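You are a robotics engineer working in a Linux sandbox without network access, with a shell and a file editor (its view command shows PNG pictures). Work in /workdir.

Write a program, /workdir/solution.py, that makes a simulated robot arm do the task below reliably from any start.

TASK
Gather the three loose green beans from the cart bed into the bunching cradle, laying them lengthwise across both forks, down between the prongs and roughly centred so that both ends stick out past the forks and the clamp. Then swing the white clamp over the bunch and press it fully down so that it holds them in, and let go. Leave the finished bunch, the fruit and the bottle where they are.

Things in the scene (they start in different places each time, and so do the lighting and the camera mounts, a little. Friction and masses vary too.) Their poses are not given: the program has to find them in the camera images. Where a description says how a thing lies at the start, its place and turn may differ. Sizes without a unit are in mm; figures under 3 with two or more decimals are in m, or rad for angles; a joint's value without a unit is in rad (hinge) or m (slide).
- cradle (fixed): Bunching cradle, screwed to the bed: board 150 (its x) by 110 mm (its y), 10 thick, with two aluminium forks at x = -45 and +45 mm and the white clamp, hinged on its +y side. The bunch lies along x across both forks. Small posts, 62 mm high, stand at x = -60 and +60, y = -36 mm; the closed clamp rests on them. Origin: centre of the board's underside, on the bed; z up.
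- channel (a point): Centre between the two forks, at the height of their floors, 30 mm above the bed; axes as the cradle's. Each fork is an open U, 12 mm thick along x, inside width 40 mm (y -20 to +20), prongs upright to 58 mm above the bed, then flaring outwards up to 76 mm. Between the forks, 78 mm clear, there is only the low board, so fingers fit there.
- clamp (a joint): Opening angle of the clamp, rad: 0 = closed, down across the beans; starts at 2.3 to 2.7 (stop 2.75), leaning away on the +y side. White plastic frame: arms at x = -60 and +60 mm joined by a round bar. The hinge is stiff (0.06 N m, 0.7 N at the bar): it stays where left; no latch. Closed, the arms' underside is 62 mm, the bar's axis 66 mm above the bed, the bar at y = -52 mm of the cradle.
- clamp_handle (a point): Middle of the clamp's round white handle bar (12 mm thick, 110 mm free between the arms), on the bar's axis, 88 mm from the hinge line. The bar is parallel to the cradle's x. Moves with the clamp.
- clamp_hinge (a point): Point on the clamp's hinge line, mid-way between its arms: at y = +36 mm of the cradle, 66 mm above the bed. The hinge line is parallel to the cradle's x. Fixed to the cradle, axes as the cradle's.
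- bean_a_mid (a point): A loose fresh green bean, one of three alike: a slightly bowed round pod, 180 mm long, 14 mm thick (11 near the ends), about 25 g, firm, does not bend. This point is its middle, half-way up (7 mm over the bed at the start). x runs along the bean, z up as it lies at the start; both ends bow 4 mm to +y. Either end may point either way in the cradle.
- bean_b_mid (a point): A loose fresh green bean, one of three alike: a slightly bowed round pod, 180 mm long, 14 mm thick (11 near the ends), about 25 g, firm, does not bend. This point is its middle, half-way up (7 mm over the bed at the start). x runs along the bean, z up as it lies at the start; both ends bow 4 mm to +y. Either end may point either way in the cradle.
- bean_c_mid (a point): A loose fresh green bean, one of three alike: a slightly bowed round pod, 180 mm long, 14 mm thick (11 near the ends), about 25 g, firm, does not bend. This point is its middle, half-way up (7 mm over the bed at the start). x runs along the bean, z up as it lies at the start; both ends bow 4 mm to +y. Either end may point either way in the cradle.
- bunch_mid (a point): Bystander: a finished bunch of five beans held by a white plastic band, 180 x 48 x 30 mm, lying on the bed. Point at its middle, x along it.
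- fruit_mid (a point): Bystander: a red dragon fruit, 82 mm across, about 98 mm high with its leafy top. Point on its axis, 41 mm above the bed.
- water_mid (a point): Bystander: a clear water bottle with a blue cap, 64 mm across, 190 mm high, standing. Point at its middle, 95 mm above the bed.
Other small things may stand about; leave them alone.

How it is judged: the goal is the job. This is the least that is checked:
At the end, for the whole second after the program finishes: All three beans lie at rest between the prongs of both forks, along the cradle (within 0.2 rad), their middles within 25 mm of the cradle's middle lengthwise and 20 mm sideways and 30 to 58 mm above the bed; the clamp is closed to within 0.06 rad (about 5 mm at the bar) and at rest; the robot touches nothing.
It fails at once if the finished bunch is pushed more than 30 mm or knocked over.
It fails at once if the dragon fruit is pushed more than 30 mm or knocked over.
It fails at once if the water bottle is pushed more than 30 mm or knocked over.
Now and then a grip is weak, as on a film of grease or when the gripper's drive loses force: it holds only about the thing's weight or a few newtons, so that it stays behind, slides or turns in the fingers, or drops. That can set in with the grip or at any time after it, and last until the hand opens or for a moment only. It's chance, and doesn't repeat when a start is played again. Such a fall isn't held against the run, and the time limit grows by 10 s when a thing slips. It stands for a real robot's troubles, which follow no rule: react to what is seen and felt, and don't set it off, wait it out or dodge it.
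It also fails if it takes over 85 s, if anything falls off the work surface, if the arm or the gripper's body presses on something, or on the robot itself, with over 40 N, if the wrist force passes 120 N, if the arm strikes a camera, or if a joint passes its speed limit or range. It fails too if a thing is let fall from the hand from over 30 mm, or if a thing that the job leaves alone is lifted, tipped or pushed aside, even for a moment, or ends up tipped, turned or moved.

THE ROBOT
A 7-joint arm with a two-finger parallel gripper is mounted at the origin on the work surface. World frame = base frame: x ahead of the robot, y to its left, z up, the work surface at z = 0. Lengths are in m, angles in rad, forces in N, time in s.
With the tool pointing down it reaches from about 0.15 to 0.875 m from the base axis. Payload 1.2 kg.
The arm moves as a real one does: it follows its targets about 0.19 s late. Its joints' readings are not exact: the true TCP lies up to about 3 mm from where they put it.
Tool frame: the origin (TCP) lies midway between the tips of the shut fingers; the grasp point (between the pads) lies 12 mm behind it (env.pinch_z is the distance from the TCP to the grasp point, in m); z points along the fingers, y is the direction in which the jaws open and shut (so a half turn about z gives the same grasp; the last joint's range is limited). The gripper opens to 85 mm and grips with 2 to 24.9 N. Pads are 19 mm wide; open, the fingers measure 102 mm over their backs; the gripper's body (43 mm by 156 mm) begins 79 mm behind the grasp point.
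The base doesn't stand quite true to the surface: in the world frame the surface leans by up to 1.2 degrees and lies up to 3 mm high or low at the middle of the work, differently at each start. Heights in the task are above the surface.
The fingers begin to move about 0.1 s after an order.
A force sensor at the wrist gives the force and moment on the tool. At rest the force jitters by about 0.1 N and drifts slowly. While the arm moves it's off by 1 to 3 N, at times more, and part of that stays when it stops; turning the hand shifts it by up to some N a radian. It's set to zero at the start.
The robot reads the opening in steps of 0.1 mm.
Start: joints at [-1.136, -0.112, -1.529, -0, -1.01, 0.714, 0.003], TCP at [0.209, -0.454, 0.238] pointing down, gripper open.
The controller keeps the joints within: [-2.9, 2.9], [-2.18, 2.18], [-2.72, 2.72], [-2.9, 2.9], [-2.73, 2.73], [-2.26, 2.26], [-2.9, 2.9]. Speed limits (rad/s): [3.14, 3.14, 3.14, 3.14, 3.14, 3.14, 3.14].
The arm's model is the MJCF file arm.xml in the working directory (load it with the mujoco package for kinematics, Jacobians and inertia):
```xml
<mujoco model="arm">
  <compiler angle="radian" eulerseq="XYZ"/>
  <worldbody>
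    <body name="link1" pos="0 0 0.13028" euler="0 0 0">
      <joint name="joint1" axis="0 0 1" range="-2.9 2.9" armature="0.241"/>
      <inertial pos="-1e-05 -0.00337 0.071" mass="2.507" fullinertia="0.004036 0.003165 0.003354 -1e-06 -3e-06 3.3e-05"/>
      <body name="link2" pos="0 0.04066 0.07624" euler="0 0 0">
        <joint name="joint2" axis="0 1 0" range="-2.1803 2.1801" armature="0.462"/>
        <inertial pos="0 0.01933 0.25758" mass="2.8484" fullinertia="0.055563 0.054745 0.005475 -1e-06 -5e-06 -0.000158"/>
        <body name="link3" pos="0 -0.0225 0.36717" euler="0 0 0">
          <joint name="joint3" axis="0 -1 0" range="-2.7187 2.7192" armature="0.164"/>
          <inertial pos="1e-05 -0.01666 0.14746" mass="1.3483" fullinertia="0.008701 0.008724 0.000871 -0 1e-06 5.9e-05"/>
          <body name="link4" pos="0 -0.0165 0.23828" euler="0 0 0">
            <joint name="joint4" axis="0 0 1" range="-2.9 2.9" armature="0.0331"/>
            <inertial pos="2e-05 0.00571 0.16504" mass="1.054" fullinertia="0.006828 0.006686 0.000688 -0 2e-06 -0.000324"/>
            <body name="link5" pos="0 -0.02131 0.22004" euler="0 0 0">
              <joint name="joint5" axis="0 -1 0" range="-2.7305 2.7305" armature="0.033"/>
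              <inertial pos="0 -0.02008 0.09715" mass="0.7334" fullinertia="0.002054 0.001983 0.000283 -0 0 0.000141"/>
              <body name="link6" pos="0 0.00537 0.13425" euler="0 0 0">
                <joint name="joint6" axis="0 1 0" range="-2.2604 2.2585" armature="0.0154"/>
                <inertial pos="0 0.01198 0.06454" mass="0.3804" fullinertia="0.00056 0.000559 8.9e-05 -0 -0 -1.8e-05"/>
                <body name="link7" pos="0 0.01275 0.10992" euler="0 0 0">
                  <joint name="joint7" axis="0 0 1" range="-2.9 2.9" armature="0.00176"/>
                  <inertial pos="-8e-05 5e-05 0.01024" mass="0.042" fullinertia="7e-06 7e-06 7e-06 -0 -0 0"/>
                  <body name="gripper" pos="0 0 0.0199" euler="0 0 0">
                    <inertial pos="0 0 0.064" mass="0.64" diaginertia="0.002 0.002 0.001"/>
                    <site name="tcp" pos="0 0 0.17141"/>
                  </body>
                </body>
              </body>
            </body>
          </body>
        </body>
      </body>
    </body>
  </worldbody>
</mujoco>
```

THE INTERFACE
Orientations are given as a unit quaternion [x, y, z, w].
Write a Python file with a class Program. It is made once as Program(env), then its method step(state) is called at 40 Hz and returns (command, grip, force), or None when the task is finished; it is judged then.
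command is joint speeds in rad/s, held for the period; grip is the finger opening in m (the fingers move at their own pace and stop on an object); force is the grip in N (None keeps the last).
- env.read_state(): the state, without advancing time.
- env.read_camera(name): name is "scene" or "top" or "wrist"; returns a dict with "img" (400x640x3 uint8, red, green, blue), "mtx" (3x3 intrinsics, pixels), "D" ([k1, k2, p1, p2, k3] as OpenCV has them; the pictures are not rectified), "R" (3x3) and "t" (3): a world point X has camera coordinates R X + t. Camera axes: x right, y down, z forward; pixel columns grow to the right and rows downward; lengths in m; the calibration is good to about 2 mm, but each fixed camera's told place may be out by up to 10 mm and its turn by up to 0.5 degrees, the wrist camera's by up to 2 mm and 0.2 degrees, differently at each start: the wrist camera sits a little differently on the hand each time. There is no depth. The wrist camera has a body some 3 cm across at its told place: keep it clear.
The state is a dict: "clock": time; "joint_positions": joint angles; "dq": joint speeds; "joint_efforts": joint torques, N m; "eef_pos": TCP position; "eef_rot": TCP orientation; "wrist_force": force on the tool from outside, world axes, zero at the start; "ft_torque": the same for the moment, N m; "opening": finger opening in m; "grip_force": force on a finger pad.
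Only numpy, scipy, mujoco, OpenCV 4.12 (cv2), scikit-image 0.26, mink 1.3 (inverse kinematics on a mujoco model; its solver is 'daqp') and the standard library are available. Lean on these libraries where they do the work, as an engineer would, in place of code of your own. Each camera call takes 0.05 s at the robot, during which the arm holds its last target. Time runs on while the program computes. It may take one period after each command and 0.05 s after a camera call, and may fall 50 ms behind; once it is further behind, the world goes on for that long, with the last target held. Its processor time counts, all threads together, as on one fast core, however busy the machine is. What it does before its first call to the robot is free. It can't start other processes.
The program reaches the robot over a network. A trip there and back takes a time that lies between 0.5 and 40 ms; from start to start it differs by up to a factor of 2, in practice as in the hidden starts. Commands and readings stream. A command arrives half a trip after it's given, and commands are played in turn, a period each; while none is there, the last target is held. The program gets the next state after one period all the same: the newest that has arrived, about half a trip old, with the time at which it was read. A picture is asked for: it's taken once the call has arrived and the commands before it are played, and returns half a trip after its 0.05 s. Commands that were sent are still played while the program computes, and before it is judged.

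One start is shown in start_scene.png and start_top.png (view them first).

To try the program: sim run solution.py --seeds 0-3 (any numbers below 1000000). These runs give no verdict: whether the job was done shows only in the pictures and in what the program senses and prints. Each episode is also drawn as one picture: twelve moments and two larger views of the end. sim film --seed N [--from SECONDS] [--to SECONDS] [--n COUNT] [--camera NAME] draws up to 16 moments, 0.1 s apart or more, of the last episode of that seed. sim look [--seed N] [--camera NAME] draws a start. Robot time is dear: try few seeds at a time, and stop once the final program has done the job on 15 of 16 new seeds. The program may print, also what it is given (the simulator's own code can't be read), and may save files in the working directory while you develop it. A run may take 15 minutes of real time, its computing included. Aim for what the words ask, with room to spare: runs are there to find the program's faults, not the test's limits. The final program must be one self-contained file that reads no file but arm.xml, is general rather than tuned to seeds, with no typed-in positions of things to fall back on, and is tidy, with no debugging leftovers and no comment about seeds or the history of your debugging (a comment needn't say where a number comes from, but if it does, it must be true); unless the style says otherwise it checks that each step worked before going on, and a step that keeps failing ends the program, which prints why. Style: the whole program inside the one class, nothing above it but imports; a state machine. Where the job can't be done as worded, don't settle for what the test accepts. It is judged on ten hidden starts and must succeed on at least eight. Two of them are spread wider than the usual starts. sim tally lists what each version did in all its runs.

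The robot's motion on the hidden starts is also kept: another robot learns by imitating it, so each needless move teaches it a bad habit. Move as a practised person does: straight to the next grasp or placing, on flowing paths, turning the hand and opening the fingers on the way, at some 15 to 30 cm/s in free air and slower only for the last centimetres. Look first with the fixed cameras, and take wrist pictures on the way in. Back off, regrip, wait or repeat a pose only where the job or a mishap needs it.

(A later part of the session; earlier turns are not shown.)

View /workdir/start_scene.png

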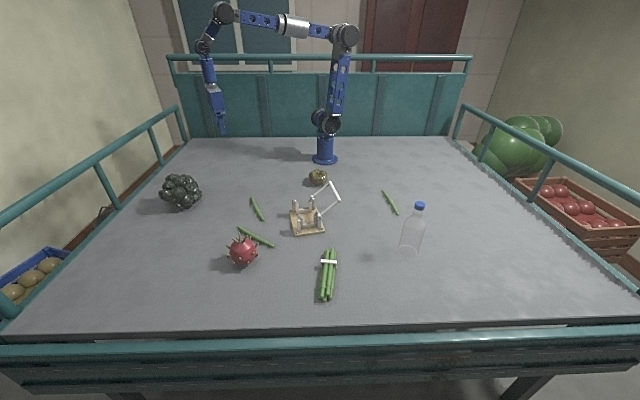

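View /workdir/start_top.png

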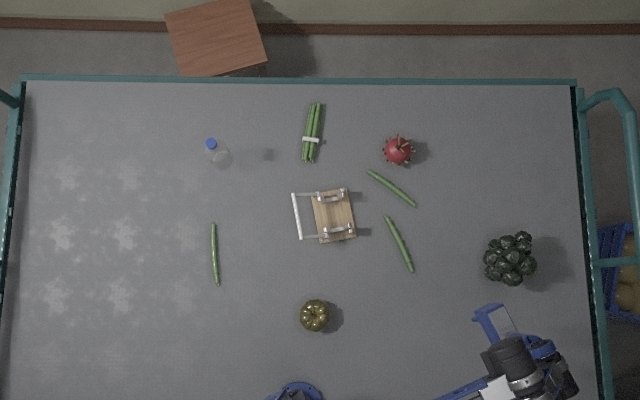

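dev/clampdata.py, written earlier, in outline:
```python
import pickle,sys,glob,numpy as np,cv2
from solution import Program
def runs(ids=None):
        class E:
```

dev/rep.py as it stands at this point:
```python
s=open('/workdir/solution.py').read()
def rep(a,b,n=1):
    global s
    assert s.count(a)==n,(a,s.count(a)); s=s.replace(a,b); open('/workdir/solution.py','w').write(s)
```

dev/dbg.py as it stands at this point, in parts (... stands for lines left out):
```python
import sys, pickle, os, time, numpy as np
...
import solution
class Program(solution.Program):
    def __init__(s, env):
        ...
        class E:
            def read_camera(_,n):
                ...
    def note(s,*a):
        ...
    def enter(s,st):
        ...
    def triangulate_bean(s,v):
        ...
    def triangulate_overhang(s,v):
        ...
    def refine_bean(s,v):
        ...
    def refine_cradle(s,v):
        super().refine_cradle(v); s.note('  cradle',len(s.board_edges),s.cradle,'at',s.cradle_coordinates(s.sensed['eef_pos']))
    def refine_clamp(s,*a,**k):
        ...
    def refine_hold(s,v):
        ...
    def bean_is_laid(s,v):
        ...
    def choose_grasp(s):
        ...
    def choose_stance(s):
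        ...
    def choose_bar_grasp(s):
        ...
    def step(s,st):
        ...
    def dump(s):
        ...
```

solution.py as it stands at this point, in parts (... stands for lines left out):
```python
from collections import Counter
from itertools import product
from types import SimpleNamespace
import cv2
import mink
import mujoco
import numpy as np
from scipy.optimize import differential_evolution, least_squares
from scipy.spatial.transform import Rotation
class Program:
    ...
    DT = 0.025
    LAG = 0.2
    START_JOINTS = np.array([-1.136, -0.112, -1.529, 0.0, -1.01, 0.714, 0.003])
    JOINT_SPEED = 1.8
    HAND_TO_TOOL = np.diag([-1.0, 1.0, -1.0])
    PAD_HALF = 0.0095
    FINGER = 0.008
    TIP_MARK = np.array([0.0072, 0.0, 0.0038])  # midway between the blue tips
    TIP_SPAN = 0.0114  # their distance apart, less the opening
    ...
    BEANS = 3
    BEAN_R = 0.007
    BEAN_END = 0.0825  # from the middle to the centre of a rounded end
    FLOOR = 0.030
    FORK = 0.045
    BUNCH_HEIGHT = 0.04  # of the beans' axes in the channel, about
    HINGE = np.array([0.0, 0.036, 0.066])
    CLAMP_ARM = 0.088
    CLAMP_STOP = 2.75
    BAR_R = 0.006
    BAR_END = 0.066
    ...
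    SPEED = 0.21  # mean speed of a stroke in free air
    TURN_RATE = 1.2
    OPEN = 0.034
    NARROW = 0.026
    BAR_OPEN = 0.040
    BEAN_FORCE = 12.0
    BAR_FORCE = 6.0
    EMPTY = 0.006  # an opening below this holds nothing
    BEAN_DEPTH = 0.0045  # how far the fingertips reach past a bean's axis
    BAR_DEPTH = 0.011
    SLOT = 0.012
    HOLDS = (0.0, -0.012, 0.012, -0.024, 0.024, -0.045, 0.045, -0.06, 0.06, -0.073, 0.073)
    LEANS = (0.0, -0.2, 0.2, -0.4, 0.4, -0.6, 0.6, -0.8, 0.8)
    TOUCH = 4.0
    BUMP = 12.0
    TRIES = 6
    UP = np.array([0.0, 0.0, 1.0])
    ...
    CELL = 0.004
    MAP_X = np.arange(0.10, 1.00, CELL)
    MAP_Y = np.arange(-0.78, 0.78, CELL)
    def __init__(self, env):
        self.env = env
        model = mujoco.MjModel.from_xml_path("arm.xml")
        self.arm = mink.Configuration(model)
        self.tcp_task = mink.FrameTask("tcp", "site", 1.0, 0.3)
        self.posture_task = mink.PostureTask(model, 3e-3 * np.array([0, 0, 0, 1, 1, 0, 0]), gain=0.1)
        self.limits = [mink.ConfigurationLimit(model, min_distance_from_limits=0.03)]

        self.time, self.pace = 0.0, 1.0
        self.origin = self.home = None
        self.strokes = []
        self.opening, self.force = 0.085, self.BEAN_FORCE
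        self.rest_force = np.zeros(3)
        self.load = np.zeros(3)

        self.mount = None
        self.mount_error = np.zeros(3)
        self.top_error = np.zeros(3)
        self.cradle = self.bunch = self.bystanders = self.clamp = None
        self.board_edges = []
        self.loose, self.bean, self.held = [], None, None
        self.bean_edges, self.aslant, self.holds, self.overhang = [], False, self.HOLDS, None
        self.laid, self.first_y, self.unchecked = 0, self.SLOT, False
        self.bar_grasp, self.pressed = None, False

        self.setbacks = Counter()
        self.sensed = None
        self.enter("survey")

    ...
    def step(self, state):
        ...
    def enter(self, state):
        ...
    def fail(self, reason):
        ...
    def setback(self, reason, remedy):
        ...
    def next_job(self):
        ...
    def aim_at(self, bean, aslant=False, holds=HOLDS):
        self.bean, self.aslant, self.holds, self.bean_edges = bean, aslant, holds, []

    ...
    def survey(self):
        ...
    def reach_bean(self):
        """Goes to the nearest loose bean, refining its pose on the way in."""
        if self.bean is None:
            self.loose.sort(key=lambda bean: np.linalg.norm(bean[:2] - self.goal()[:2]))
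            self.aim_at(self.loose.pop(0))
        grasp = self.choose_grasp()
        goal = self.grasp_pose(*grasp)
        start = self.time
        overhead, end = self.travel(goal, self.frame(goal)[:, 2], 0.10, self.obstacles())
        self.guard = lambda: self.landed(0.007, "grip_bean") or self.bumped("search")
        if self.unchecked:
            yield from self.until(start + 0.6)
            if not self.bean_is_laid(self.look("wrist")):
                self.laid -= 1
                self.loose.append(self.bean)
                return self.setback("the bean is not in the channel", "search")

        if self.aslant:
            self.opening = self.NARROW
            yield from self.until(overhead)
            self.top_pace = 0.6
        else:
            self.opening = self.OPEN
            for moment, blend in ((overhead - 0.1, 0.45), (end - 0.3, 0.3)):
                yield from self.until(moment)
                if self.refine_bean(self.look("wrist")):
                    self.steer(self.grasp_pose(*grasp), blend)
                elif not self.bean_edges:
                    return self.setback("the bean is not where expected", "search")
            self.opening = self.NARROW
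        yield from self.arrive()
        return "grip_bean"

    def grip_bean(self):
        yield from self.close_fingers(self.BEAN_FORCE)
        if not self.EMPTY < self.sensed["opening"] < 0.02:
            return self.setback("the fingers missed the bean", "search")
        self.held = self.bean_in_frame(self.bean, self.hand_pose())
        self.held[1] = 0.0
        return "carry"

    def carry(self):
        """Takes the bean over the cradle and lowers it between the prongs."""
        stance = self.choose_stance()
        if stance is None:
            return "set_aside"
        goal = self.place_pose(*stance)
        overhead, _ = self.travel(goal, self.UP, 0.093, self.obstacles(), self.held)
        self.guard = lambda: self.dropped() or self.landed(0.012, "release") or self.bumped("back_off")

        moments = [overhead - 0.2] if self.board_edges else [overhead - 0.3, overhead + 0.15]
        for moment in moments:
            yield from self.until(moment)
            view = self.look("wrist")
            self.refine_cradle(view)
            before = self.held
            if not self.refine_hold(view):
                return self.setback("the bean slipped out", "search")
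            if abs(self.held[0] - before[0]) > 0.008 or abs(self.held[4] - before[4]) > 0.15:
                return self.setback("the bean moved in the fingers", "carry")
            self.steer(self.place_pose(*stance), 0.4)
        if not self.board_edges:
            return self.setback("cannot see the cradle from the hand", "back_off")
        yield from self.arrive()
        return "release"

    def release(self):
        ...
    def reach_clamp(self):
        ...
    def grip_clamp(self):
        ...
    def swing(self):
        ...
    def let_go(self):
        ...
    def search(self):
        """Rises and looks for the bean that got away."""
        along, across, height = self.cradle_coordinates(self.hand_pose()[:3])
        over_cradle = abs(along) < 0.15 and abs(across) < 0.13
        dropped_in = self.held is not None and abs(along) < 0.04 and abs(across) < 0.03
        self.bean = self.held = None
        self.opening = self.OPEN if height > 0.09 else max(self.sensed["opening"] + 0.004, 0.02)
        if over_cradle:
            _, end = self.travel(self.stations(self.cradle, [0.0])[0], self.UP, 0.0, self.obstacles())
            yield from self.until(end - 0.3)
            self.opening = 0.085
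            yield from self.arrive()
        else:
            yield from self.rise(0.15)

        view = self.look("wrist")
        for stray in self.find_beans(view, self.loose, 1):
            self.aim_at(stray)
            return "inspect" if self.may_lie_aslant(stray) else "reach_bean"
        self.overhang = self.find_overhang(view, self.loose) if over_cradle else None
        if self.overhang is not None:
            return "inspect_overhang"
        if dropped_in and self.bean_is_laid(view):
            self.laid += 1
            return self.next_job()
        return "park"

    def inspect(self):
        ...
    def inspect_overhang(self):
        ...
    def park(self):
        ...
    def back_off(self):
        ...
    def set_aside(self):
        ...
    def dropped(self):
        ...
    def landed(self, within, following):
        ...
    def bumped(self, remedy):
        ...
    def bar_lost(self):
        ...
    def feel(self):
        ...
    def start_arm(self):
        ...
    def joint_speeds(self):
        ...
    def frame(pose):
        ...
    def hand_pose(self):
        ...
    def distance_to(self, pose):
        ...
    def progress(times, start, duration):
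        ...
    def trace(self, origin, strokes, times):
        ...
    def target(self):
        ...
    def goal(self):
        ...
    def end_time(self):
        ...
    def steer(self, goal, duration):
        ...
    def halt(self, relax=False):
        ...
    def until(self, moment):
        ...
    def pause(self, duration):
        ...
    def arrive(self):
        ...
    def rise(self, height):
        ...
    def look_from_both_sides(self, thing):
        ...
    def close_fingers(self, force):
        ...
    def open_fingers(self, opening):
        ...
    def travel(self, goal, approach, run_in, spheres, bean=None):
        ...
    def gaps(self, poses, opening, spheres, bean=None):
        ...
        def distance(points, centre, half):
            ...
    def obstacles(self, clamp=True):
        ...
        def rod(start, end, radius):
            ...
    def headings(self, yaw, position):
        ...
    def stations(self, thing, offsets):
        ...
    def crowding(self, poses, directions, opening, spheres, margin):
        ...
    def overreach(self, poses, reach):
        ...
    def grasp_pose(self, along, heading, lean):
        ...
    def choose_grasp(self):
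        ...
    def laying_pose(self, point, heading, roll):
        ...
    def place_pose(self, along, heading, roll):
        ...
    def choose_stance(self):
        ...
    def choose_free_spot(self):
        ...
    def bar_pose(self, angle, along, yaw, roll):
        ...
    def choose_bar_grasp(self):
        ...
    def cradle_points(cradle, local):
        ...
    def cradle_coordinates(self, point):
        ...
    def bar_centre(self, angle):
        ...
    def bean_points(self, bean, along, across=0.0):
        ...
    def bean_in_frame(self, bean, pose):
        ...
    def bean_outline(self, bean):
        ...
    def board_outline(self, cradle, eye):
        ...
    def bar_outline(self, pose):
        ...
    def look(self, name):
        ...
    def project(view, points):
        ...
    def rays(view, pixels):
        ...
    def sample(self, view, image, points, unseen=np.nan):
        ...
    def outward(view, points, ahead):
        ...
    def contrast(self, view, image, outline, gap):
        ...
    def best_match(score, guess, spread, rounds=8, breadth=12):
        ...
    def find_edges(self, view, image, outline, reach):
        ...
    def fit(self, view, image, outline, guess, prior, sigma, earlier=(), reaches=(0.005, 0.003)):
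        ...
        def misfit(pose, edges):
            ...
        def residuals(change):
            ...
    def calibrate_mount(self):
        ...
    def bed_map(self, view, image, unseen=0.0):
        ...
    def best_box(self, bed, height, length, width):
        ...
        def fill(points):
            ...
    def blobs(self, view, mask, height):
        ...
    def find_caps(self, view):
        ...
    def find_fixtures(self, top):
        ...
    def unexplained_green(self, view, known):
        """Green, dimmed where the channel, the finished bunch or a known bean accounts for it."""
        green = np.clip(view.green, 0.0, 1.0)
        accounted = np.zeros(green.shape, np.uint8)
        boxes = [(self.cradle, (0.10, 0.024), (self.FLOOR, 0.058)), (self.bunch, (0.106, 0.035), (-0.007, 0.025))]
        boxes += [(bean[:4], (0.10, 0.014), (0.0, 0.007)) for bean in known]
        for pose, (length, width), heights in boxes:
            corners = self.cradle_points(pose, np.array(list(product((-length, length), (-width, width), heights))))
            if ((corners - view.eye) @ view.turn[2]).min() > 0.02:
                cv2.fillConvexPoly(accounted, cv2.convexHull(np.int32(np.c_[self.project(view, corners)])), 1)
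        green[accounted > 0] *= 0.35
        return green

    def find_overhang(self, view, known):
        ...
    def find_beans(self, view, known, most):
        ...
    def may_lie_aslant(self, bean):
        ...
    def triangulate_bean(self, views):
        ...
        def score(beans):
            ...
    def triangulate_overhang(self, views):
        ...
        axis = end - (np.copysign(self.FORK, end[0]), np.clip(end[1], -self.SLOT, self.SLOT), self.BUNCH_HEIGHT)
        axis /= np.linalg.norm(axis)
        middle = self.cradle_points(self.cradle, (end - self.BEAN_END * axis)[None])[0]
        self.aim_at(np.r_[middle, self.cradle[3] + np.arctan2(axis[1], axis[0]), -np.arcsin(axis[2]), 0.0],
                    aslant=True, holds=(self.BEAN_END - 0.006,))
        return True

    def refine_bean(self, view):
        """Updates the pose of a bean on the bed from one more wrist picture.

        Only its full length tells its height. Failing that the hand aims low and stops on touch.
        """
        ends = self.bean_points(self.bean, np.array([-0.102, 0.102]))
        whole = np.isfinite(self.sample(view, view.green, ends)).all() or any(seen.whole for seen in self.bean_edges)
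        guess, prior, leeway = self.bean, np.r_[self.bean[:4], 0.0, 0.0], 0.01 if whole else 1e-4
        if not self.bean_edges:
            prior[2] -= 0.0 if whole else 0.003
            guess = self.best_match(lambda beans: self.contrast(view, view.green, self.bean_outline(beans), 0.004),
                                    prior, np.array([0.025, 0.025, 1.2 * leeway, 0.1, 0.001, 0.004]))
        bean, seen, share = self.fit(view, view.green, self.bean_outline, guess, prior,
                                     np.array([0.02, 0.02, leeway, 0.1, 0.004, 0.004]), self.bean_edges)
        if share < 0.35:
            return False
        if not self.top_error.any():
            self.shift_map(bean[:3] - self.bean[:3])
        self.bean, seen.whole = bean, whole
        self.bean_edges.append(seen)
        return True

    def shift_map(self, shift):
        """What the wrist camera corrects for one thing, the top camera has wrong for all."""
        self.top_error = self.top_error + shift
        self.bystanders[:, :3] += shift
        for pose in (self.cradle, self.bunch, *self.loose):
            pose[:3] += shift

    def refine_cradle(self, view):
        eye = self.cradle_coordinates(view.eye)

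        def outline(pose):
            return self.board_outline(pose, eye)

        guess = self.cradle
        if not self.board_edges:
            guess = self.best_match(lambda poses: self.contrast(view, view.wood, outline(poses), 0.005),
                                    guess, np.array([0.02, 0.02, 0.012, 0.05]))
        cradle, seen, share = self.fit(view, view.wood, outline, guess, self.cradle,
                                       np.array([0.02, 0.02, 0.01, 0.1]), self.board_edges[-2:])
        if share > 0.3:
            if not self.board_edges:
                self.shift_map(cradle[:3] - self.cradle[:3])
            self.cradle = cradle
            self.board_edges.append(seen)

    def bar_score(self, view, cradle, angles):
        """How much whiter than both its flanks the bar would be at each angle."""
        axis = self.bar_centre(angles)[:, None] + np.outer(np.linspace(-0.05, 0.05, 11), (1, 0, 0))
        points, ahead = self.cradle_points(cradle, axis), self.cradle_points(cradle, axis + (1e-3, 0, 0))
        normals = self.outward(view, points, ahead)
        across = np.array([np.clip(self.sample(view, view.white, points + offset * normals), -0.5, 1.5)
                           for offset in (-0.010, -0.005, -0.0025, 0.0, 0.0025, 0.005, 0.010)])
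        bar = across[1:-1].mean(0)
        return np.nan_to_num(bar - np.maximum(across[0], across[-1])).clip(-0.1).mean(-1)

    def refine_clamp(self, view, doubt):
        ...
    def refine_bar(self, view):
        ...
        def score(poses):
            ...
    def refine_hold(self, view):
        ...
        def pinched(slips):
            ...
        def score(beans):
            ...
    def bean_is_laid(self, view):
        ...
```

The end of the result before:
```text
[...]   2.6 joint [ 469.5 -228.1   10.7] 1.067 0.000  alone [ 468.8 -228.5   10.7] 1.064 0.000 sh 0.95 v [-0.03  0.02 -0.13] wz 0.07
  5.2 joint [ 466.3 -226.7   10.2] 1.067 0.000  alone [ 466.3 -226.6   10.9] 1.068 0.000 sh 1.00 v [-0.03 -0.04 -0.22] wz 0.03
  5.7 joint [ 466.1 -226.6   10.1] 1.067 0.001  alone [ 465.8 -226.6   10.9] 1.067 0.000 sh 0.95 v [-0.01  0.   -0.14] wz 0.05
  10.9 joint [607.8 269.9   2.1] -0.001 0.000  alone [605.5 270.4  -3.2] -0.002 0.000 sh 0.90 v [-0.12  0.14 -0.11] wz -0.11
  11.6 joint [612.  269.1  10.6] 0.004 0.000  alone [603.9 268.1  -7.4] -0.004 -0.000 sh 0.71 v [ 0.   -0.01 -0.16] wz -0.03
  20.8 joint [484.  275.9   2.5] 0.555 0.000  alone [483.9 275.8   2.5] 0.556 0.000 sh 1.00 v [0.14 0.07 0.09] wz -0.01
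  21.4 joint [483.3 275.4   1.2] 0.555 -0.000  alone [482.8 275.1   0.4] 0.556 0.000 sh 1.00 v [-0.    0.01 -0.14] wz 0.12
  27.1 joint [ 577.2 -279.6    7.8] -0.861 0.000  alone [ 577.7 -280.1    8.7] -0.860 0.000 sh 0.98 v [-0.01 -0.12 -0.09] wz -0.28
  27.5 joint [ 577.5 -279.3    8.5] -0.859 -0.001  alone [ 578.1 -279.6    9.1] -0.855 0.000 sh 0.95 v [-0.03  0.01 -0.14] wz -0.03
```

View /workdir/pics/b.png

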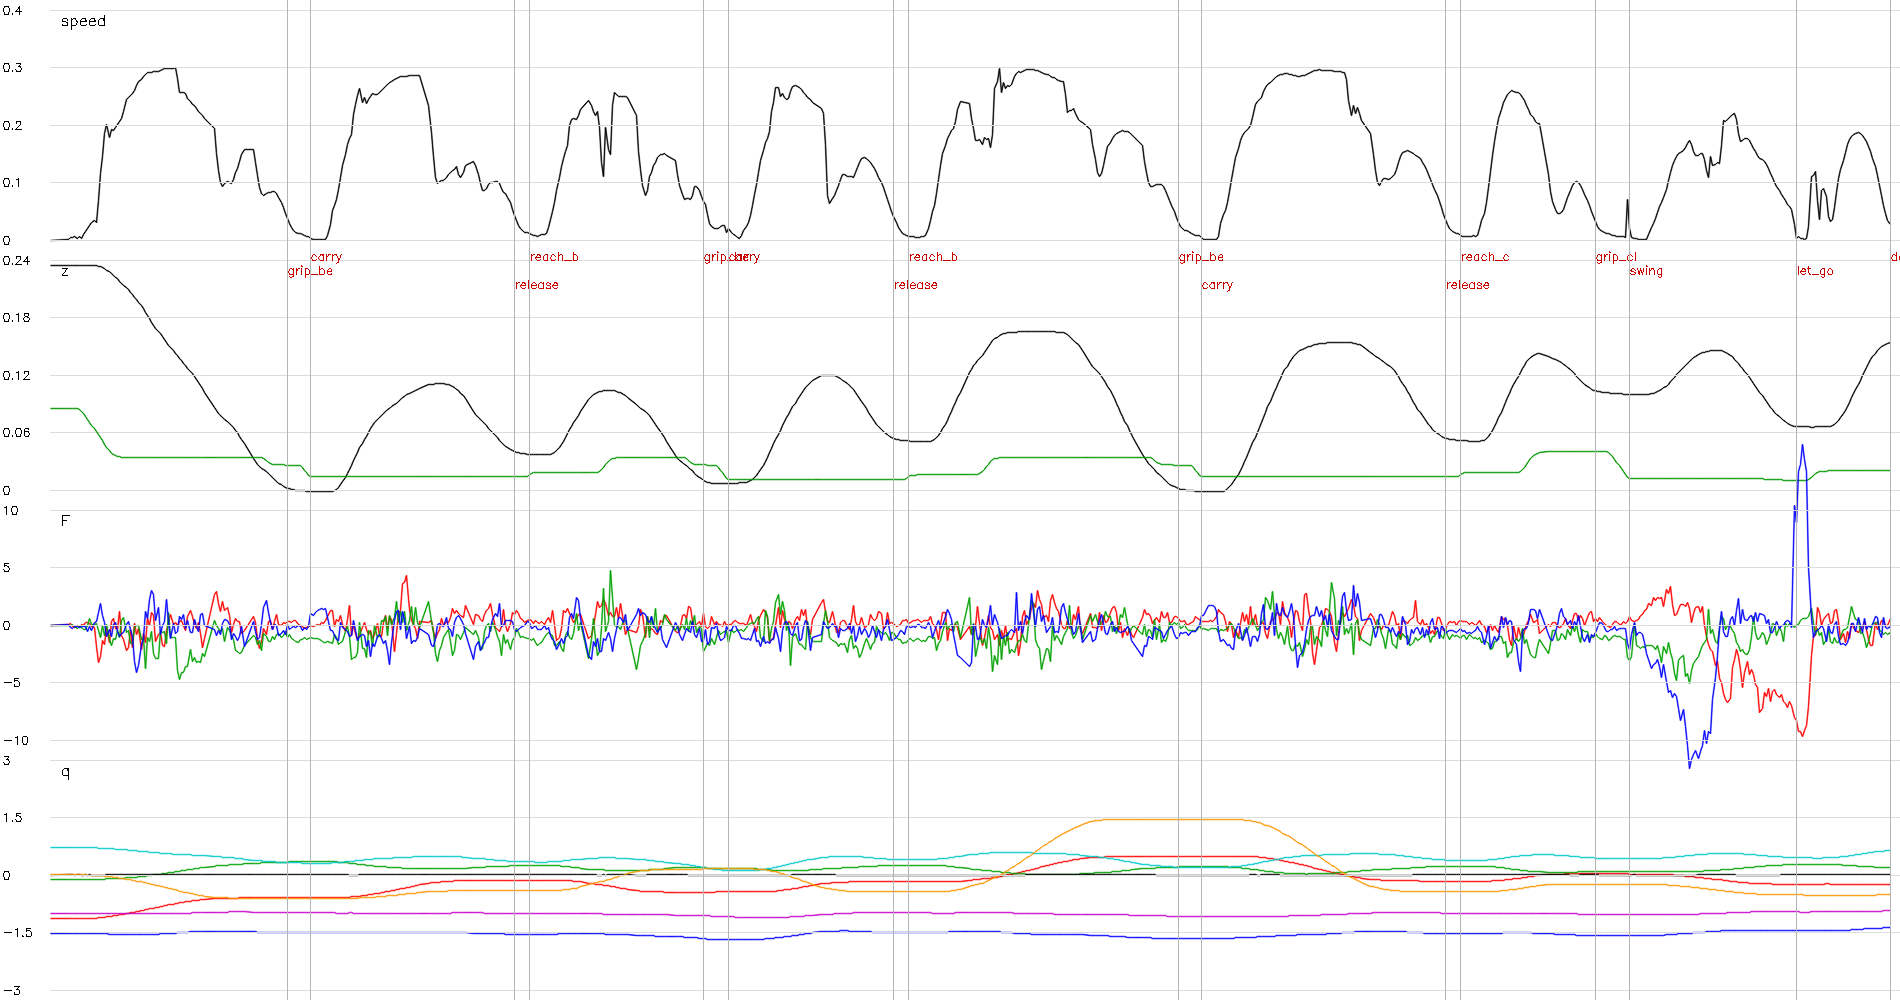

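```bash
cd /workdir && cat > dev/b2.py <<'E'
import sys; sys.path.insert(0,'dev')
from clampdata import *
def parse(n): return np.array(n[n.index('[')+1:n.index(']')].split(),float)
for f,p,views,tc,notes,log in runs(['29831','9741','22288','18781','5184','6386','6388','6389','6390','32502','32503','13839','25900']):
    T=np.array([l['clock'] for l in log]); print(f)
    N=[n for n in notes if '  cradle ' in n]; ref=None
    def alone(v,c):
        eye=p.cradle_coordinates(v.eye); o=lambda q:p.board_outline(q,eye)
        s,_,sh=p.fit(v,v.wood,o,c,c,np.array([.02,.02,.01,.1])); return s,sh
    ref=alone([v for v in views if v.c['state']=='let_go'][-1],parse(N[1]))[0]
    for n in N[:4]:
        t=float(n.split()[0]); c=parse(n); v=min(views[2:],key=lambda v:abs(v.c['clock']-t))
        i=np.argmin(abs(T-t)); j=i+1; vel=(log[j]['eef_pos']-log[i]['eef_pos'])/(T[j]-T[i])
        s,sh=alone(v,c)
        print('  %4.1f'%t,'joint',((c-ref)*1e3).round(1),' alone',((s-ref)*1e3).round(1),'sh %.2f'%sh,'vxy %.2f'%np.hypot(*vel[:2]))
E
OMP_NUM_THREADS=1 python dev/b2.py
```

```text
data/run_13839.pkl
   8.8 joint [0.7 1.2 1.1 1.4]  alone [0.7 1.2 0.9 1.1] sh 0.82 vxy 0.22
   9.3 joint [0.3 1.  0.4 1.2]  alone [-0.6  0.6 -1.1  1.1] sh 0.64 vxy 0.02
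  13.9 joint [0.6 0.9 0.5 0.7]  alone [0.9 0.9 0.6 1.1] sh 0.75 vxy 0.22
  21.9 joint [ 0.3  0.7 -0.  -0.5]  alone [ 0.2  0.5 -0.6 -1. ] sh 0.68 vxy 0.14
data/run_18781.pkl
   5.1 joint [-0.5  0.1 -0.1  1.3]  alone [-0.5  0.2 -0.1  0.9] sh 0.61 vxy 0.21
   5.6 joint [-0.8  0.1 -0.2 -1.3]  alone [-1.2  0.1 -0.5 -2.6] sh 0.62 vxy 0.02
  10.1 joint [-0.6  0.2 -0.2 -0.4]  alone [-0.4  0.5 -0.7 -0. ] sh 0.50 vxy 0.21
  16.6 joint [-0.6  0.3 -0.2 -2.9]  alone [-0.4  0.8  1.3 -5.4] sh 0.61 vxy 0.21
data/run_22288.pkl
   5.2 joint [ 0.8  1.   1.4 -9.8]  alone [ 0.9  1.1  1.8 -8.1] sh 0.61 vxy 0.24
   5.7 joint [ 0.4  0.8  1.  -7.1]  alone [-0.3  0.6  0.2 -1.7] sh 0.66 vxy 0.04
  11.1 joint [ 0.6  0.4  1.2 -3.1]  alone [ 0.7 -0.3  1.  -0.7] sh 0.71 vxy 0.19
  16.9 joint [ 0.3  0.5  1.2 -0.9]  alone [ 0.3  0.9  2.6 -1.7] sh 0.59 vxy 0.19
data/run_25900.pkl
   4.8 joint [-0.5  1.7 -0.9  1.9]  alone [-0.5  1.7 -0.8  1.5] sh 0.61 vxy 0.22
   5.4 joint [-0.7  1.2 -0.6 -2.3]  alone [-1.1  0.8 -1.8 -1.3] sh 0.62 vxy 0.02
  10.4 joint [-0.5  1.2 -0.6 -3.2]  alone [ 0.1  1.3 -0.7 -3.4] sh 0.64 vxy 0.21
  22.3 joint [-0.9  1.1 -0.8 -3.6]  alone [-1.4  1.7 -1.5 -2.6] sh 0.52 vxy 0.23
data/run_29831.pkl
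   4.3 joint [1.6 3.5 3.5 3.6]  alone [1.6 3.7 3.1 4.7] sh 0.57 vxy 0.23
   4.9 joint [ 1.6  1.9  3.5 -1.9]  alone [-0.5  0.4 -0.6 -0.2] sh 0.59 vxy 0.02
   8.9 joint [1.5 2.4 4.7 3.1]  alone [ 1.2  2.7  5.1 22.9] sh 0.50 vxy 0.22
  15.4 joint [ 1.1  0.6  7.3 14.3]  alone [ 1.1 -1.1  3.2 16.6] sh 0.39 vxy 0.17
data/run_32502.pkl
   5.0 joint [-0.  -0.1 -0.   0.7]  alone [ 0.  -0.  -0.1  0.3] sh 0.73 vxy 0.20
   5.3 joint [-0.1  0.   0.1  0.5]  alone [-0.3 -0.   0.2  0.7] sh 0.71 vxy 0.08
  10.2 joint [-0.1  0.   0.1  0.5]  alone [-0.   0.1 -0.2  0.6] sh 0.50 vxy 0.21
  17.8 joint [-0.1  0.2 -0.2  0.3]  alone [ 0.   0.5  0.  -0.4] sh 0.62 vxy 0.17
data/run_32503.pkl
   4.8 joint [ 1.4  3.9 -3.2  2.2]  alone [ 0.5  1.7  1.7 -0.6] sh 0.57 vxy 0.23
   5.2 joint [ 0.4  0.4  2.5 -0.1]  alone [ 0.1 -0.1 -0.4  2.2] sh 0.68 vxy 0.09
   9.6 joint [0.3 0.6 3.8 1.6]  alone [-0.1  2.3  1.8  6.8] sh 0.43 vxy 0.21
  16.5 joint [0.2 0.3 3.2 2.7]  alone [ 0.2 -0.   2.1  2.6] sh 0.66 vxy 0.19
data/run_5184.pkl
   5.2 joint [ 0.2 -0.7  1.3  0.4]  alone [ 0.2 -0.1 -0.6 -3.4] sh 0.73 vxy 0.19
   5.7 joint [-0.2 -0.5  0.4 -3.7]  alone [-0.5 -0.4 -0.5 -7.7] sh 0.61 vxy 0.02
  10.2 joint [-0.3 -0.3 -0.  -3.3]  alone [-0.3  0.  -0.6 -2.4] sh 0.62 vxy 0.08
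  17.4 joint [-0.4 -0.1 -0.1 -4.4]  alone [-0.2  0.3  0.8 -4. ] sh 0.70 vxy 0.05
data/run_6386.pkl
   6.0 joint [0.3 0.9 5.7 8.8]  alone [0.2 0.9 5.6 8.7] sh 0.62 vxy 0.17
   6.5 joint [0.1 1.  5.2 3.5]  alone [-0.7 -0.  -1.1 -0.4] sh 0.59 vxy 0.05
  12.2 joint [-0.   0.5  4.7  1.8]  alone [ 0.3 -0.6  2.   2.6] sh 0.70 vxy 0.08
  18.2 joint [-0.   0.1  1.8  1.4]  alone [ 0.3  0.5  0.9 -0.1] sh 0.62 vxy 0.04
data/run_6388.pkl
   8.2 joint [ 0.8  1.7 -0.  -2.6]  alone [ 0.8  1.9 -0.8 -4. ] sh 0.75 vxy 0.17
   8.7 joint [ 0.5  1.3  0.3 -3.9]  alone [-0.1  0.6 -2.3 -5.2] sh 0.64 vxy 0.04
  20.8 joint [ 0.3  0.6 -0.6 -5.2]  alone [ 0.2 -0.3 -1.4 -8.9] sh 0.73 vxy 0.06
  25.9 joint [ 0.2  0.6 -1.6 -5.3]  alone [ 0.2  1.2 -1.1 -1.2] sh 0.62 vxy 0.07
data/run_6389.pkl
   5.3 joint [ 0.3 -0.7  0.4  0. ]  alone [ 0.3 -0.6  0.4 -0.1] sh 0.75 vxy 0.16
   5.8 joint [ 0.1 -0.6 -0.2 -2.1]  alone [-0.3 -0.5 -0.8 -2.7] sh 0.61 vxy 0.01
  11.7 joint [-0.  -0.4 -0.3 -2. ]  alone [-0.2 -0.   0.3 -0.8] sh 0.66 vxy 0.05
  18.8 joint [-0.2 -0.2 -0.2 -1.5]  alone [-0.2 -0.1  0.8  0.2] sh 0.68 vxy 0.05
data/run_6390.pkl
   5.5 joint [-0.  -0.6  0.8 -2.9]  alone [-0.  -0.6  1.  -1.9] sh 0.73 vxy 0.19
   6.0 joint [-0.3 -0.5  0.7 -3.5]  alone [-0.8 -0.4  0.6 -3.4] sh 0.62 vxy 0.02
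  15.9 joint [-0.2 -0.3  0.5 -2.6]  alone [-0.1  0.   0.3 -0.4] sh 0.70 vxy 0.07
  21.5 joint [-0.5 -0.1  0.7 -1. ]  alone [-0.6  0.   1.3  2.4] sh 0.68 vxy 0.06
data/run_9741.pkl
   8.3 joint [ 0.9  1.5  2.  -5.1]  alone [ 0.8  1.6  2.  -6.1] sh 0.82 vxy 0.21
   8.9 joint [ 0.5  1.3  1.1 -4.1]  alone [-0.2  0.9 -1.  -3.5] sh 0.64 vxy 0.04
  23.6 joint [ 0.8  1.1  1.4 -3.2]  alone [ 1.5  0.5  3.1 -7.8] sh 0.68 vxy 0.19
  30.3 joint [0.6 1.3 1.6 0.1]  alone [ 0.2  2.   1.7 -1.3] sh 0.59 vxy 0.19
```

```bash
cd /workdir && cp solution.py dev/v11.py && python - <<'E'
import sys; sys.path.insert(0,'dev')
from rep import rep
s=open('solution.py').read()
a=s.index('    def refine_bean(self'); b=s.index('    def shift_map(self')
s=s[:a]+'''    def refine_bean(self, view):
        """Locates a bean on the bed in a wrist picture; the later pictures are the sharper.

        Only its full length tells its height. Failing that the hand aims low and stops on touch.
        """
        ends = self.bean_points(self.bean, np.array([-0.1, 0.1]))
        whole = np.isfinite(self.sample(view, view.green, ends)).all()
        lower, leeway = (0.0, 0.012) if whole else (0.0015, 1e-4)
        prior = np.r_[self.bean[:3] - lower * self.UP, self.bean[3], 0.0, 0.0]
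        guess = self.best_match(lambda beans: self.contrast(view, view.green, self.bean_outline(beans), 0.004),
                                prior, np.array([0.025, 0.025, leeway, 0.1, 0.001, 0.004]), rounds=14)
        bean, _, share = self.fit(view, view.green, self.bean_outline, guess, prior,
                                  np.array([0.02, 0.02, leeway, 0.1, 0.001, 0.004]), reaches=(0.005, 0.004, 0.003))
        if share < 0.35:
            return False
        if not self.top_error.any():
            self.shift_map(bean[:3] - self.bean[:3])
        self.bean = bean
        return True

'''+s[b:]
a=s.index('    def refine_cradle(self'); b=s.index('    def bar_score(self')
s=s[:a]+'''    def refine_cradle(self, view):
        eye = self.cradle_coordinates(view.eye)

        def outline(pose):
            return self.board_outline(pose, eye)

        guess = self.best_match(lambda poses: self.contrast(view, view.wood, outline(poses), 0.005),
                                self.cradle, np.array([0.02, 0.02, 0.012, 0.05]))
        cradle, _, share = self.fit(view, view.wood, outline, guess, self.cradle, np.array([0.02, 0.02, 0.01, 0.1]),
                                    reaches=(0.005, 0.004, 0.003))
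        if share > 0.3:
            self.shift_map(cradle[:3] - self.cradle[:3])
            self.cradle, self.cradle_seen = cradle, True

'''+s[b:]
open('solution.py','w').write(s)
rep("        self.board_edges = []\n","        self.cradle_seen = False\n")
rep("self.bean_edges, self.aslant, self.holds, self.overhang = [], False, self.HOLDS, None","self.aslant, self.holds, self.overhang = False, self.HOLDS, None")
rep("self.bean, self.aslant, self.holds, self.bean_edges = bean, aslant, holds, []","self.bean, self.aslant, self.holds = bean, aslant, holds")
rep('''            self.opening = self.OPEN
            for moment, blend''','''            self.opening, seen = self.OPEN, False
            for moment, blend''')
rep('''                    self.steer(self.grasp_pose(*grasp), blend)
                elif not self.bean_edges:''','''                    self.steer(self.grasp_pose(*grasp), blend)
                    seen = True
                elif not seen:''')
rep('''        self.held = self.bean_in_frame(self.bean, self.hand_pose())
        self.held[1] = 0.0
''','''        held = self.bean_in_frame(self.bean, self.hand_pose())
        on_thick_part = abs(held[0]) < 0.05 and not self.aslant
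        if on_thick_part and self.sensed["opening"] < 2 * self.BEAN_R - 0.002:
            return self.setback("the grip is too shallow", "search")
        self.held = held
        self.held[1] = 0.0
''')
rep('''        moments = [overhead - 0.2] if self.board_edges else [overhead - 0.3, overhead + 0.15]
        for moment in moments:
            yield from self.until(moment)
            view = self.look("wrist")
            self.refine_cradle(view)
''','''        # The cradle is located on the first visit, last from straight above, where there is little blur.
        first_visit = not self.laid or not self.cradle_seen
        for moment in (overhead - 0.3, overhead + 0.15) if first_visit else (overhead - 0.2,):
            yield from self.until(moment)
            view = self.look("wrist")
            if first_visit:
                self.refine_cradle(view)
''')
rep("        if not self.board_edges:\n            return self.setback","        if not self.cradle_seen:\n            return self.setback")
rep("(bean[:4], (0.10, 0.014), (0.0, 0.007))","(bean[:4], (0.11, 0.025), (0.0, 0.007))")
E
grep -n "_edges" solution.py; sed -i 's/len(s.board_edges)/s.cradle_seen/' dev/dbg.py; grep -ln "board_edges\|bean_edges" dev/*.py
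cat > dev/b3.py <<'E'
import sys,time; sys.path.insert(0,'dev')
from clampdata import *
rng=np.random.default_rng(1)
def parse(n): return np.array(n[n.index('[')+1:n.index(']')].split(),float)
for f,p,views,tc,notes,log in runs(['29831','9741','22288','18781','5184','6386','6388','6389','6390','32502','32503','25900','25898']):
    print(f,'openings',[n.split()[-1] for n in notes if '-> carry' in n]); p.top_error[0]+=1e-9
    N=[n for n in notes if '  bean True' in n]
    at=lambda n:min(views[2:],key=lambda v:abs(v.c['clock']-float(n.split()[0])))
    for n1,n2 in zip(N[::2],N[1::2]):
        b=parse(n2); out=[]; t=time.process_time()
        for k in range(8):
            p.bean=np.r_[b[:4]+rng.uniform(-1,1,4)*(.012,.012,.005,.05),0,0]
            r=[p.refine_bean(at(n)) for n in(n1,n2)]; out.append(np.r_[(p.bean-b)[:4]*1e3,all(r)])
        w=[bool(np.isfinite(p.sample(at(n),at(n).green,p.bean_points(b,np.array([-.1,.1])))).all()) for n in(n1,n2)]
        out=np.array(out); print('  bean',n2.split()[0],w,out.mean(0).round(1),'range',np.ptp(out,axis=0).round(1),'t %.3f'%((time.process_time()-t)/16))
    N=[n for n in notes if '  cradle ' in n][:2]; p.cradle=parse(N[1]); p.refine_cradle([v for v in views if v.c['state']=='let_go'][-1]); ref=p.cradle.copy(); out=[]; t=time.process_time()
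    for k in range(8):
        p.cradle=ref+rng.uniform(-1,1,4)*(.012,.012,.005,.03)
        for n in N: p.refine_cradle(at(n))
        out.append((p.cradle-ref)*1e3)
    print('  CRADLE',np.mean(out,0).round(1),'range',np.ptp(out,axis=0).round(1),'t %.3f'%((time.process_time()-t)/16))
E
OMP_NUM_THREADS=1 python dev/b3.py
```

```text
885:    def find_edges(self, view, image, outline, reach):
915:            latest = self.find_edges(view, image, outline(guess), reach)
1133:        whole = np.isfinite(self.sample(view, view.green, ends)).all() or any(seen.whole for seen in self.bean_edges)
1135:        if not self.bean_edges:
1140:                                     np.array([0.02, 0.02, leeway, 0.1, 0.004, 0.004]), self.bean_edges)
1146:        self.bean_edges.append(seen)
1163:        if not self.board_edges:
1167:                                       np.array([0.02, 0.02, 0.01, 0.1]), self.board_edges[-2:])
1169:            if not self.board_edges:
1172:            self.board_edges.append(seen)
dev/mock.py
dev/off2.py
dev/off3.py
dev/re2.py
dev/v11.py
dev/v9.py
data/run_18781.pkl openings ['13.6', '13.6', '13.6']
Traceback (most recent call last):
  File "/workdir/dev/b3.py", line 13, in <module>
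    r=[p.refine_bean(at(n)) for n in(n1,n2)]; out.append(np.r_[(p.bean-b)[:4]*1e3,all(r)])
       ~~~~~~~~~~~~~^^^^^^^
  File "/workdir/solution.py", line 1135, in refine_bean
    if not self.bean_edges:
           ^^^^^^^^^^^^^^^
AttributeError: 'Program' object has no attribute 'bean_edges'
```

```bash
cd /workdir && cat dev/rep.py; python - <<'E'
s=open('solution.py').read()
a=s.index('    def refine_bean(self'); b=s.index('    def shift_map(self')
s=s[:a]+'''    def refine_bean(self, view):
        """Locates a bean on the bed in a wrist picture; the later pictures are the sharper.

        Only its full length tells its height. Failing that the hand aims low and stops on touch.
        """
        ends = self.bean_points(self.bean, np.array([-0.1, 0.1]))
        whole = np.isfinite(self.sample(view, view.green, ends)).all()
        lower, leeway = (0.0, 0.012) if whole else (0.0015, 1e-4)
        prior = np.r_[self.bean[:3] - lower * self.UP, self.bean[3], 0.0, 0.0]
        guess = self.best_match(lambda beans: self.contrast(view, view.green, self.bean_outline(beans), 0.004),
                                prior, np.array([0.025, 0.025, leeway, 0.1, 0.001, 0.004]), rounds=14)
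        bean, _, share = self.fit(view, view.green, self.bean_outline, guess, prior,
                                  np.array([0.02, 0.02, leeway, 0.1, 0.001, 0.004]), reaches=(0.005, 0.004, 0.003))
        if share < 0.35:
            return False
        if not self.top_error.any():
            self.shift_map(bean[:3] - self.bean[:3])
        self.bean = bean
        return True

'''+s[b:]
a=s.index('    def refine_cradle(self'); b=s.index('    def bar_score(self')
s=s[:a]+'''    def refine_cradle(self, view):
        eye = self.cradle_coordinates(view.eye)

        def outline(pose):
            return self.board_outline(pose, eye)

        guess = self.best_match(lambda poses: self.contrast(view, view.wood, outline(poses), 0.005),
                                self.cradle, np.array([0.02, 0.02, 0.012, 0.05]))
        cradle, _, share = self.fit(view, view.wood, outline, guess, self.cradle, np.array([0.02, 0.02, 0.01, 0.1]),
                                    reaches=(0.005, 0.004, 0.003))
        if share > 0.3:
            self.shift_map(cradle[:3] - self.cradle[:3])
            self.cradle, self.cradle_seen = cradle, True

'''+s[b:]
open('solution.py','w').write(s)
E
grep -n "_edges" solution.py; OMP_NUM_THREADS=1 python dev/b3.py
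```

```text
s=open('/workdir/solution.py').read()
def rep(a,b,n=1):
    global s
    assert s.count(a)==n,(a,s.count(a)); s=s.replace(a,b); open('/workdir/solution.py','w').write(s)
885:    def find_edges(self, view, image, outline, reach):
915:            latest = self.find_edges(view, image, outline(guess), reach)
data/run_18781.pkl openings ['13.6', '13.6', '13.6']
  bean 2.49 [True, True] [-0.3  0.3 -0.1 -0.3  1. ] range [0. 0. 0. 0. 0.] t 0.030
  bean 8.21 [True, True] [-0.2  0.   0.5  2.5  1. ] range [0.  0.  0.5 1.3 0. ] t 0.034
  bean 13.90 [True, True] [-0.4 -0.3 -0.  -1.   1. ] range [0. 0. 0. 0. 0.] t 0.032
  CRADLE [ -2.   -0.6 -23.3   3.7] range [ 2.   8.7 41.5  1.2] t 0.022
data/run_22288.pkl openings ['13.6', '13.6', '13.6']
  bean 2.87 [True, True] [-0.5 -0.6  0.1 -1.4  1. ] range [0.2 0.2 0.2 0.7 0. ] t 0.032
  bean 8.68 [True, True] [-0.4 -1.2 -0.5  2.2  1. ] range [0.  0.  0.  0.1 0. ] t 0.029
  bean 14.47 [True, True] [-0.2  0.1 -0.8 -2.6  1. ] range [0.  0.  0.3 0.6 0. ] t 0.032
  CRADLE [-0.3  0.9  0.3 -2.3] range [0.  0.  0.2 0.5] t 0.022
data/run_25898.pkl openings ['13.6', '13.6', '13.6']
  bean 2.12 [True, True] [-0.5 -0.   0.6 -1.7  1. ] range [0.1 0.  0.1 0.4 0. ] t 0.031
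  bean 8.23 [True, True] [ 0.   0.2 -0.1 -0.7  1. ] range [0.1 0.  0.1 0.2 0. ] t 0.033
  bean 14.53 [True, True] [-0.1 -0.6  0.3 -0.7  1. ] range [0. 0. 0. 0. 0.] t 0.031
  CRADLE [ 0.  -7.1  2.4  0. ] range [ 4.5 10.5 61.4  2.9] t 0.022
data/run_25900.pkl openings ['13.6', '13.6', '11.6', '13.6', '13.6']
  bean 2.38 [True, True] [-0.5 -0.1 -0.1 -1.6  1. ] range [0.  0.1 0.1 0.1 0. ] t 0.030
  bean 8.17 [True, True] [-0.   0.1 -0.2 -0.6  1. ] range [0. 0. 0. 0. 0.] t 0.030
  bean 20.62 [True, True] [ 0.3 -0.  -0.8 -1.   1. ] range [0.  0.  0.1 0.2 0. ] t 0.029
  bean 26.64 [True, True] [-0.1 -0.7 -0.3 -0.9  1. ] range [0.  0.  0.1 0.2 0. ] t 0.029
  CRADLE [-0.7  1.4 -1.3  0.3] range [0.7 0.9 1.  3.2] t 0.019
data/run_29831.pkl openings ['13.6', '11.1', '13.6']
  bean 2.27 [False, True] [-0.7 -0.1 -1.1 -4.7  1. ] range [0.  0.  0.1 0.1 0. ] t 0.029
  bean 7.22 [True, True] [ -2.7   1.9 -11.8  -1.7   1. ] range [0.  0.  0.  0.2 0. ] t 0.028
  bean 12.70 [True, True] [-0.1 -1.4 -1.   4.1  1. ] range [0.  0.1 0.4 0.9 0. ] t 0.032
  CRADLE [ 0.8 -5.4  0.7 -6.5] range [ 3.9  7.5 45.   3. ] t 0.022
data/run_32502.pkl openings ['13.5', '13.5', '13.6', '13.6', '20.6', '10.5', '13.6']
  bean 2.12 [True, False] [-0.1 -0.1 -1.2 -0.1  1. ] range [0.  0.  0.1 0.  0. ] t 0.030
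  bean 8.35 [True, True] [-0.1 -0.1  0.1 -0.3  1. ] range [0.  0.  0.  0.1 0. ] t 0.029
  bean 14.60 [True, True] [-0.3 -0.3  0.1  0.2  1. ] range [0.1 0.  0.1 0.3 0. ] t 0.030
  bean 27.38 [True, True] [-0.3  0.1 -0.4 -0.3  1. ] range [0. 0. 0. 0. 0.] t 0.028
  CRADLE [ -1.6 -12.3   7.7  -4.2] range [ 1.4  5.8 65.7  1.7] t 0.020
data/run_32503.pkl openings ['13.6', '13.6', '13.6', '13.6', '19.2']
  bean 2.63 [True, False] [ 3.  -1.9 -1.2  5.7  1. ] range [5.2 2.6 0.2 6.6 0. ] t 0.029
  bean 7.90 [True, True] [-0.2  0.4 -0.7  0.9  1. ] range [0.5 0.3 0.6 0.7 0. ] t 0.031
  bean 13.68 [True, True] [-0.3 -0.6 -0.3  0.   1. ] range [0.  0.  0.1 0.  0. ] t 0.029
  CRADLE [ 0.1 -2.3 -4.1 -2.6] range [ 4.7 16.9 61.6  3.7] t 0.021
data/run_5184.pkl openings ['13.6', '13.6', '13.6']
  bean 2.28 [True, True] [-0.2  0.1 -0.  -0.6  1. ] range [0.  0.  0.1 0.1 0. ] t 0.028
  bean 8.12 [True, True] [-0.   0.1  0.3  1.8  1. ] range [0.  0.  0.1 0.1 0. ] t 0.027
  bean 14.07 [True, True] [-0.4 -0.4  0.2 -0.3  1. ] range [0. 0. 0. 0. 0.] t 0.028
  CRADLE [  0.4 -11.7   7.4  -7.4] range [0.  0.  0.  0.1] t 0.021
data/run_6386.pkl openings ['13.6', '13.8', '13.6']
  bean 2.60 [True, True] [-0.8 -0.5 -2.2 -2.3  1. ] range [0.  0.1 0.8 1.1 0. ] t 0.028
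  bean 9.43 [True, True] [-0.5 -1.7 -4.   1.1  1. ] range [0.  0.  0.3 0.2 0. ] t 0.030
  bean 15.43 [True, True] [ 0.1  0.3 -0.7 -0.1  1. ] range [0.  0.  0.  0.1 0. ] t 0.030
  CRADLE [-0.5  0.6 -2.7 -5.8] range [0.  0.  0.3 0.8] t 0.021
data/run_6388.pkl openings ['13.8', '13.8', '13.8', '13.6', '13.6']
  bean 1.82 [True, True] [ -4.2   6.   -0.4 -13.8   1. ] range [0.1 0.1 0.3 0.2 0. ] t 0.031
  bean 4.89 [True, True] [ 0.2  0.1  0.5 -0.3  1. ] range [0.4 0.7 0.7 1.  0. ] t 0.029
  bean 12.08 [True, True] [ 0.3 -0.6  0.5  3.9  1. ] range [0.2 0.6 0.8 1.2 0. ] t 0.029
  bean 18.10 [True, True] [-0.1 -0.1 -0.4 -2.6  1. ] range [0.  0.  0.  0.1 0. ] t 0.030
  bean 23.61 [True, True] [-0.   1.5 -1.5  3.9  1. ] range [0.3 1.  0.8 2.  0. ] t 0.030
  CRADLE [-0.2  0.3 -1.3 -4.2] range [0.  0.  0.  0.1] t 0.021
data/run_6389.pkl openings ['13.6', '13.6', '13.6']
  bean 1.93 [True, True] [-0.2  0.  -0.1  0.   1. ] range [0. 0. 0. 0. 0.] t 0.029
  bean 8.97 [True, True] [-0.2 -0.4 -0.3 -0.1  1. ] range [0.  0.  0.  0.2 0. ] t 0.029
  bean 15.43 [True, True] [-0.2 -0.   0.   1.   1. ] range [0.1 0.  0.1 0.2 0. ] t 0.028
  CRADLE [ -3.6 -15.5  -4.   -4.2] range [ 3.8 20.  42.3  5.8] t 0.019
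data/run_6390.pkl openings ['13.6', '13.2', '13.6', '13.6']
  bean 2.56 [True, True] [-0.2 -0.   0.2  1.   1. ] range [0. 0. 0. 0. 0.] t 0.026
  bean 8.94 [True, True] [-0.5 -0.4 -0.4 -0.5  1. ] range [0. 0. 0. 0. 0.] t 0.027
  bean 13.03 [True, True] [-0.2 -0.2 -0.1 -0.4  1. ] range [0.  0.  0.1 0.2 0. ] t 0.028
  bean 18.98 [True, True] [-0. -0. -0. -0.  1.] range [0.  0.  0.  0.1 0. ] t 0.029
  CRADLE [-0.  -0.5  0.8 -1.8] range [0.  0.  0.1 0.4] t 0.019
data/run_9741.pkl openings ['13.6', '13.6', '10.5', '13.6', '13.6']
  bean 2.62 [True, True] [-0.7 -0.4 -0.5 -3.7  1. ] range [0.  0.  0.4 0.6 0. ] t 0.030
  bean 5.69 [True, True] [-0.3  0.   0.1 -0.5  1. ] range [0.  0.  0.1 0.3 0. ] t 0.029
  bean 11.55 [False, False] [-0.7 -0.8 -2.9 -4.2  1. ] range [3.1 0.1 6.5 2.3 0. ] t 0.026
  bean 21.38 [False, True] [-0.8 -0.5 -1.3  0.5  1. ] range [0.1 0.  0.1 0.3 0. ] t 0.029
  bean 27.53 [True, True] [-0.2  0.7 -0.6  2.1  1. ] range [0.1 0.1 0.1 0.1 0. ] t 0.029
  CRADLE [  1.6 -12.5   8.2  -0.2] range [0.  0.  0.2 0.3] t 0.019
```

```bash
cd /workdir && python - <<'E'
import sys; sys.path.insert(0,'dev')
from rep import rep
rep('''        guess = self.best_match(lambda poses: self.contrast(view, view.wood, outline(poses), 0.005),
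                                self.cradle, np.array([0.02, 0.02, 0.012, 0.05]))
''','''        guess = self.cradle
        if not self.cradle_seen:
            guess = self.best_match(lambda poses: self.contrast(view, view.wood, outline(poses), 0.005),
                                    guess, np.array([0.02, 0.02, 0.012, 0.05]))
''')
E
cat > dev/b4.py <<'E'
import sys,time; sys.path.insert(0,'dev')
from clampdata import *
rng=np.random.default_rng(1)
def parse(n): return np.array(n[n.index('[')+1:n.index(']')].split(),float)
for f,p,views,tc,notes,log in runs(['29831','9741','22288','18781','5184','6386','6388','6389','6390','32502','32503','25900','25898']):
    at=lambda n:min(views[2:],key=lambda v:abs(v.c['clock']-float(n.split()[0])))
    N=[n for n in notes if '  cradle ' in n][:2]; p.cradle=parse(N[1]); p.cradle_seen=True; p.refine_cradle([v for v in views if v.c['state']=='let_go'][-1]); ref=p.cradle.copy(); out=[]
    for k in range(20):
        p.cradle=ref+rng.uniform(-1,1,4)*(.012,.012,.007,.03); p.cradle_seen=False; o=[]
        for n in N: p.refine_cradle(at(n)); o.append((p.cradle-ref)*1e3)
        out.append(o)
    out=np.array(out)
    print(f[-9:],'1st',np.median(out[:,0],0).round(1),'max',np.abs(out[:,0]).max(0).round(1),' 2nd',np.median(out[:,1],0).round(1),'max',np.abs(out[:,1]).max(0).round(1))
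E
OMP_NUM_THREADS=1 python dev/b4.py
```

```text
18781.pkl 1st [-0.5  0.1 -0.1  0.9] max [0.5 0.1 0.4 1.8]  2nd [-1.2  0.1 -0.4 -2.7] max [1.2 0.1 0.4 2.8]
22288.pkl 1st [ 0.9  1.3  1.4 -9.3] max [1.  1.3 1.5 9.6]  2nd [-0.3  0.8 -0.1 -2.4] max [0.3 0.8 0.1 2.4]
25898.pkl 1st [ 0.2  1.1  0.  -0.3] max [0.3 1.1 0.1 1. ]  2nd [-1.   0.6 -1.5 -0.9] max [1.  0.6 1.5 0.9]
25900.pkl 1st [-0.5  1.8 -1.   1.5] max [0.5 1.8 1.  2.2]  2nd [-1.2  0.9 -2.  -1.5] max [1.2 0.9 2.  1.5]
29831.pkl 1st [1.6 3.7 3.5 5.2] max [ 1.6  7.9  5.2 10.3]  2nd [-0.6  0.5 -0.5  1. ] max [0.7 0.8 2.  2.9]
32502.pkl 1st [ 0.  -0.  -0.   0.3] max [0.3 0.3 0.4 0.5]  2nd [-0.3 -0.   0.2  0.7] max [0.3 0.  0.2 0.7]
32503.pkl 1st [0.5 1.5 2.6 1.9] max [1.  2.8 2.9 5.8]  2nd [-0.  -0.2  0.1  3.4] max [0.  0.2 0.1 3.5]
_5184.pkl 1st [ 0.2 -0.2 -0.2 -2.6] max [0.4 8.9 0.6 3.9]  2nd [-0.5 -0.4 -0.4 -7.6] max [0.5 0.4 0.5 7.6]
_6386.pkl 1st [0.3 0.9 5.4 8.6] max [0.7 1.  5.7 8.9]  2nd [-0.7 -0.1 -2.2  0.1] max [0.7 0.1 2.3 0.1]
_6388.pkl 1st [ 0.7  1.5  0.2 -2.8] max [1.  1.6 0.7 5.4]  2nd [-0.2  0.3 -1.4 -4.2] max [0.2 0.3 1.4 4.3]
_6389.pkl 1st [ 0.3 -0.7  0.5  0.4] max [0.3 0.7 0.6 0.8]  2nd [-0.3 -0.5 -0.7 -2.2] max [0.3 0.5 0.7 2.2]
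_6390.pkl 1st [-0.  -0.6  1.  -1.7] max [0.1 0.6 1.1 2. ]  2nd [-0.8 -0.4  0.6 -3.3] max [0.8 0.4 0.6 3.3]
_9741.pkl 1st [ 0.8  1.6  1.8 -6.7] max [0.8 1.6 1.9 7.6]  2nd [-0.2  1.  -1.2 -5.1] max [0.2 1.  1.2 5.1]
```

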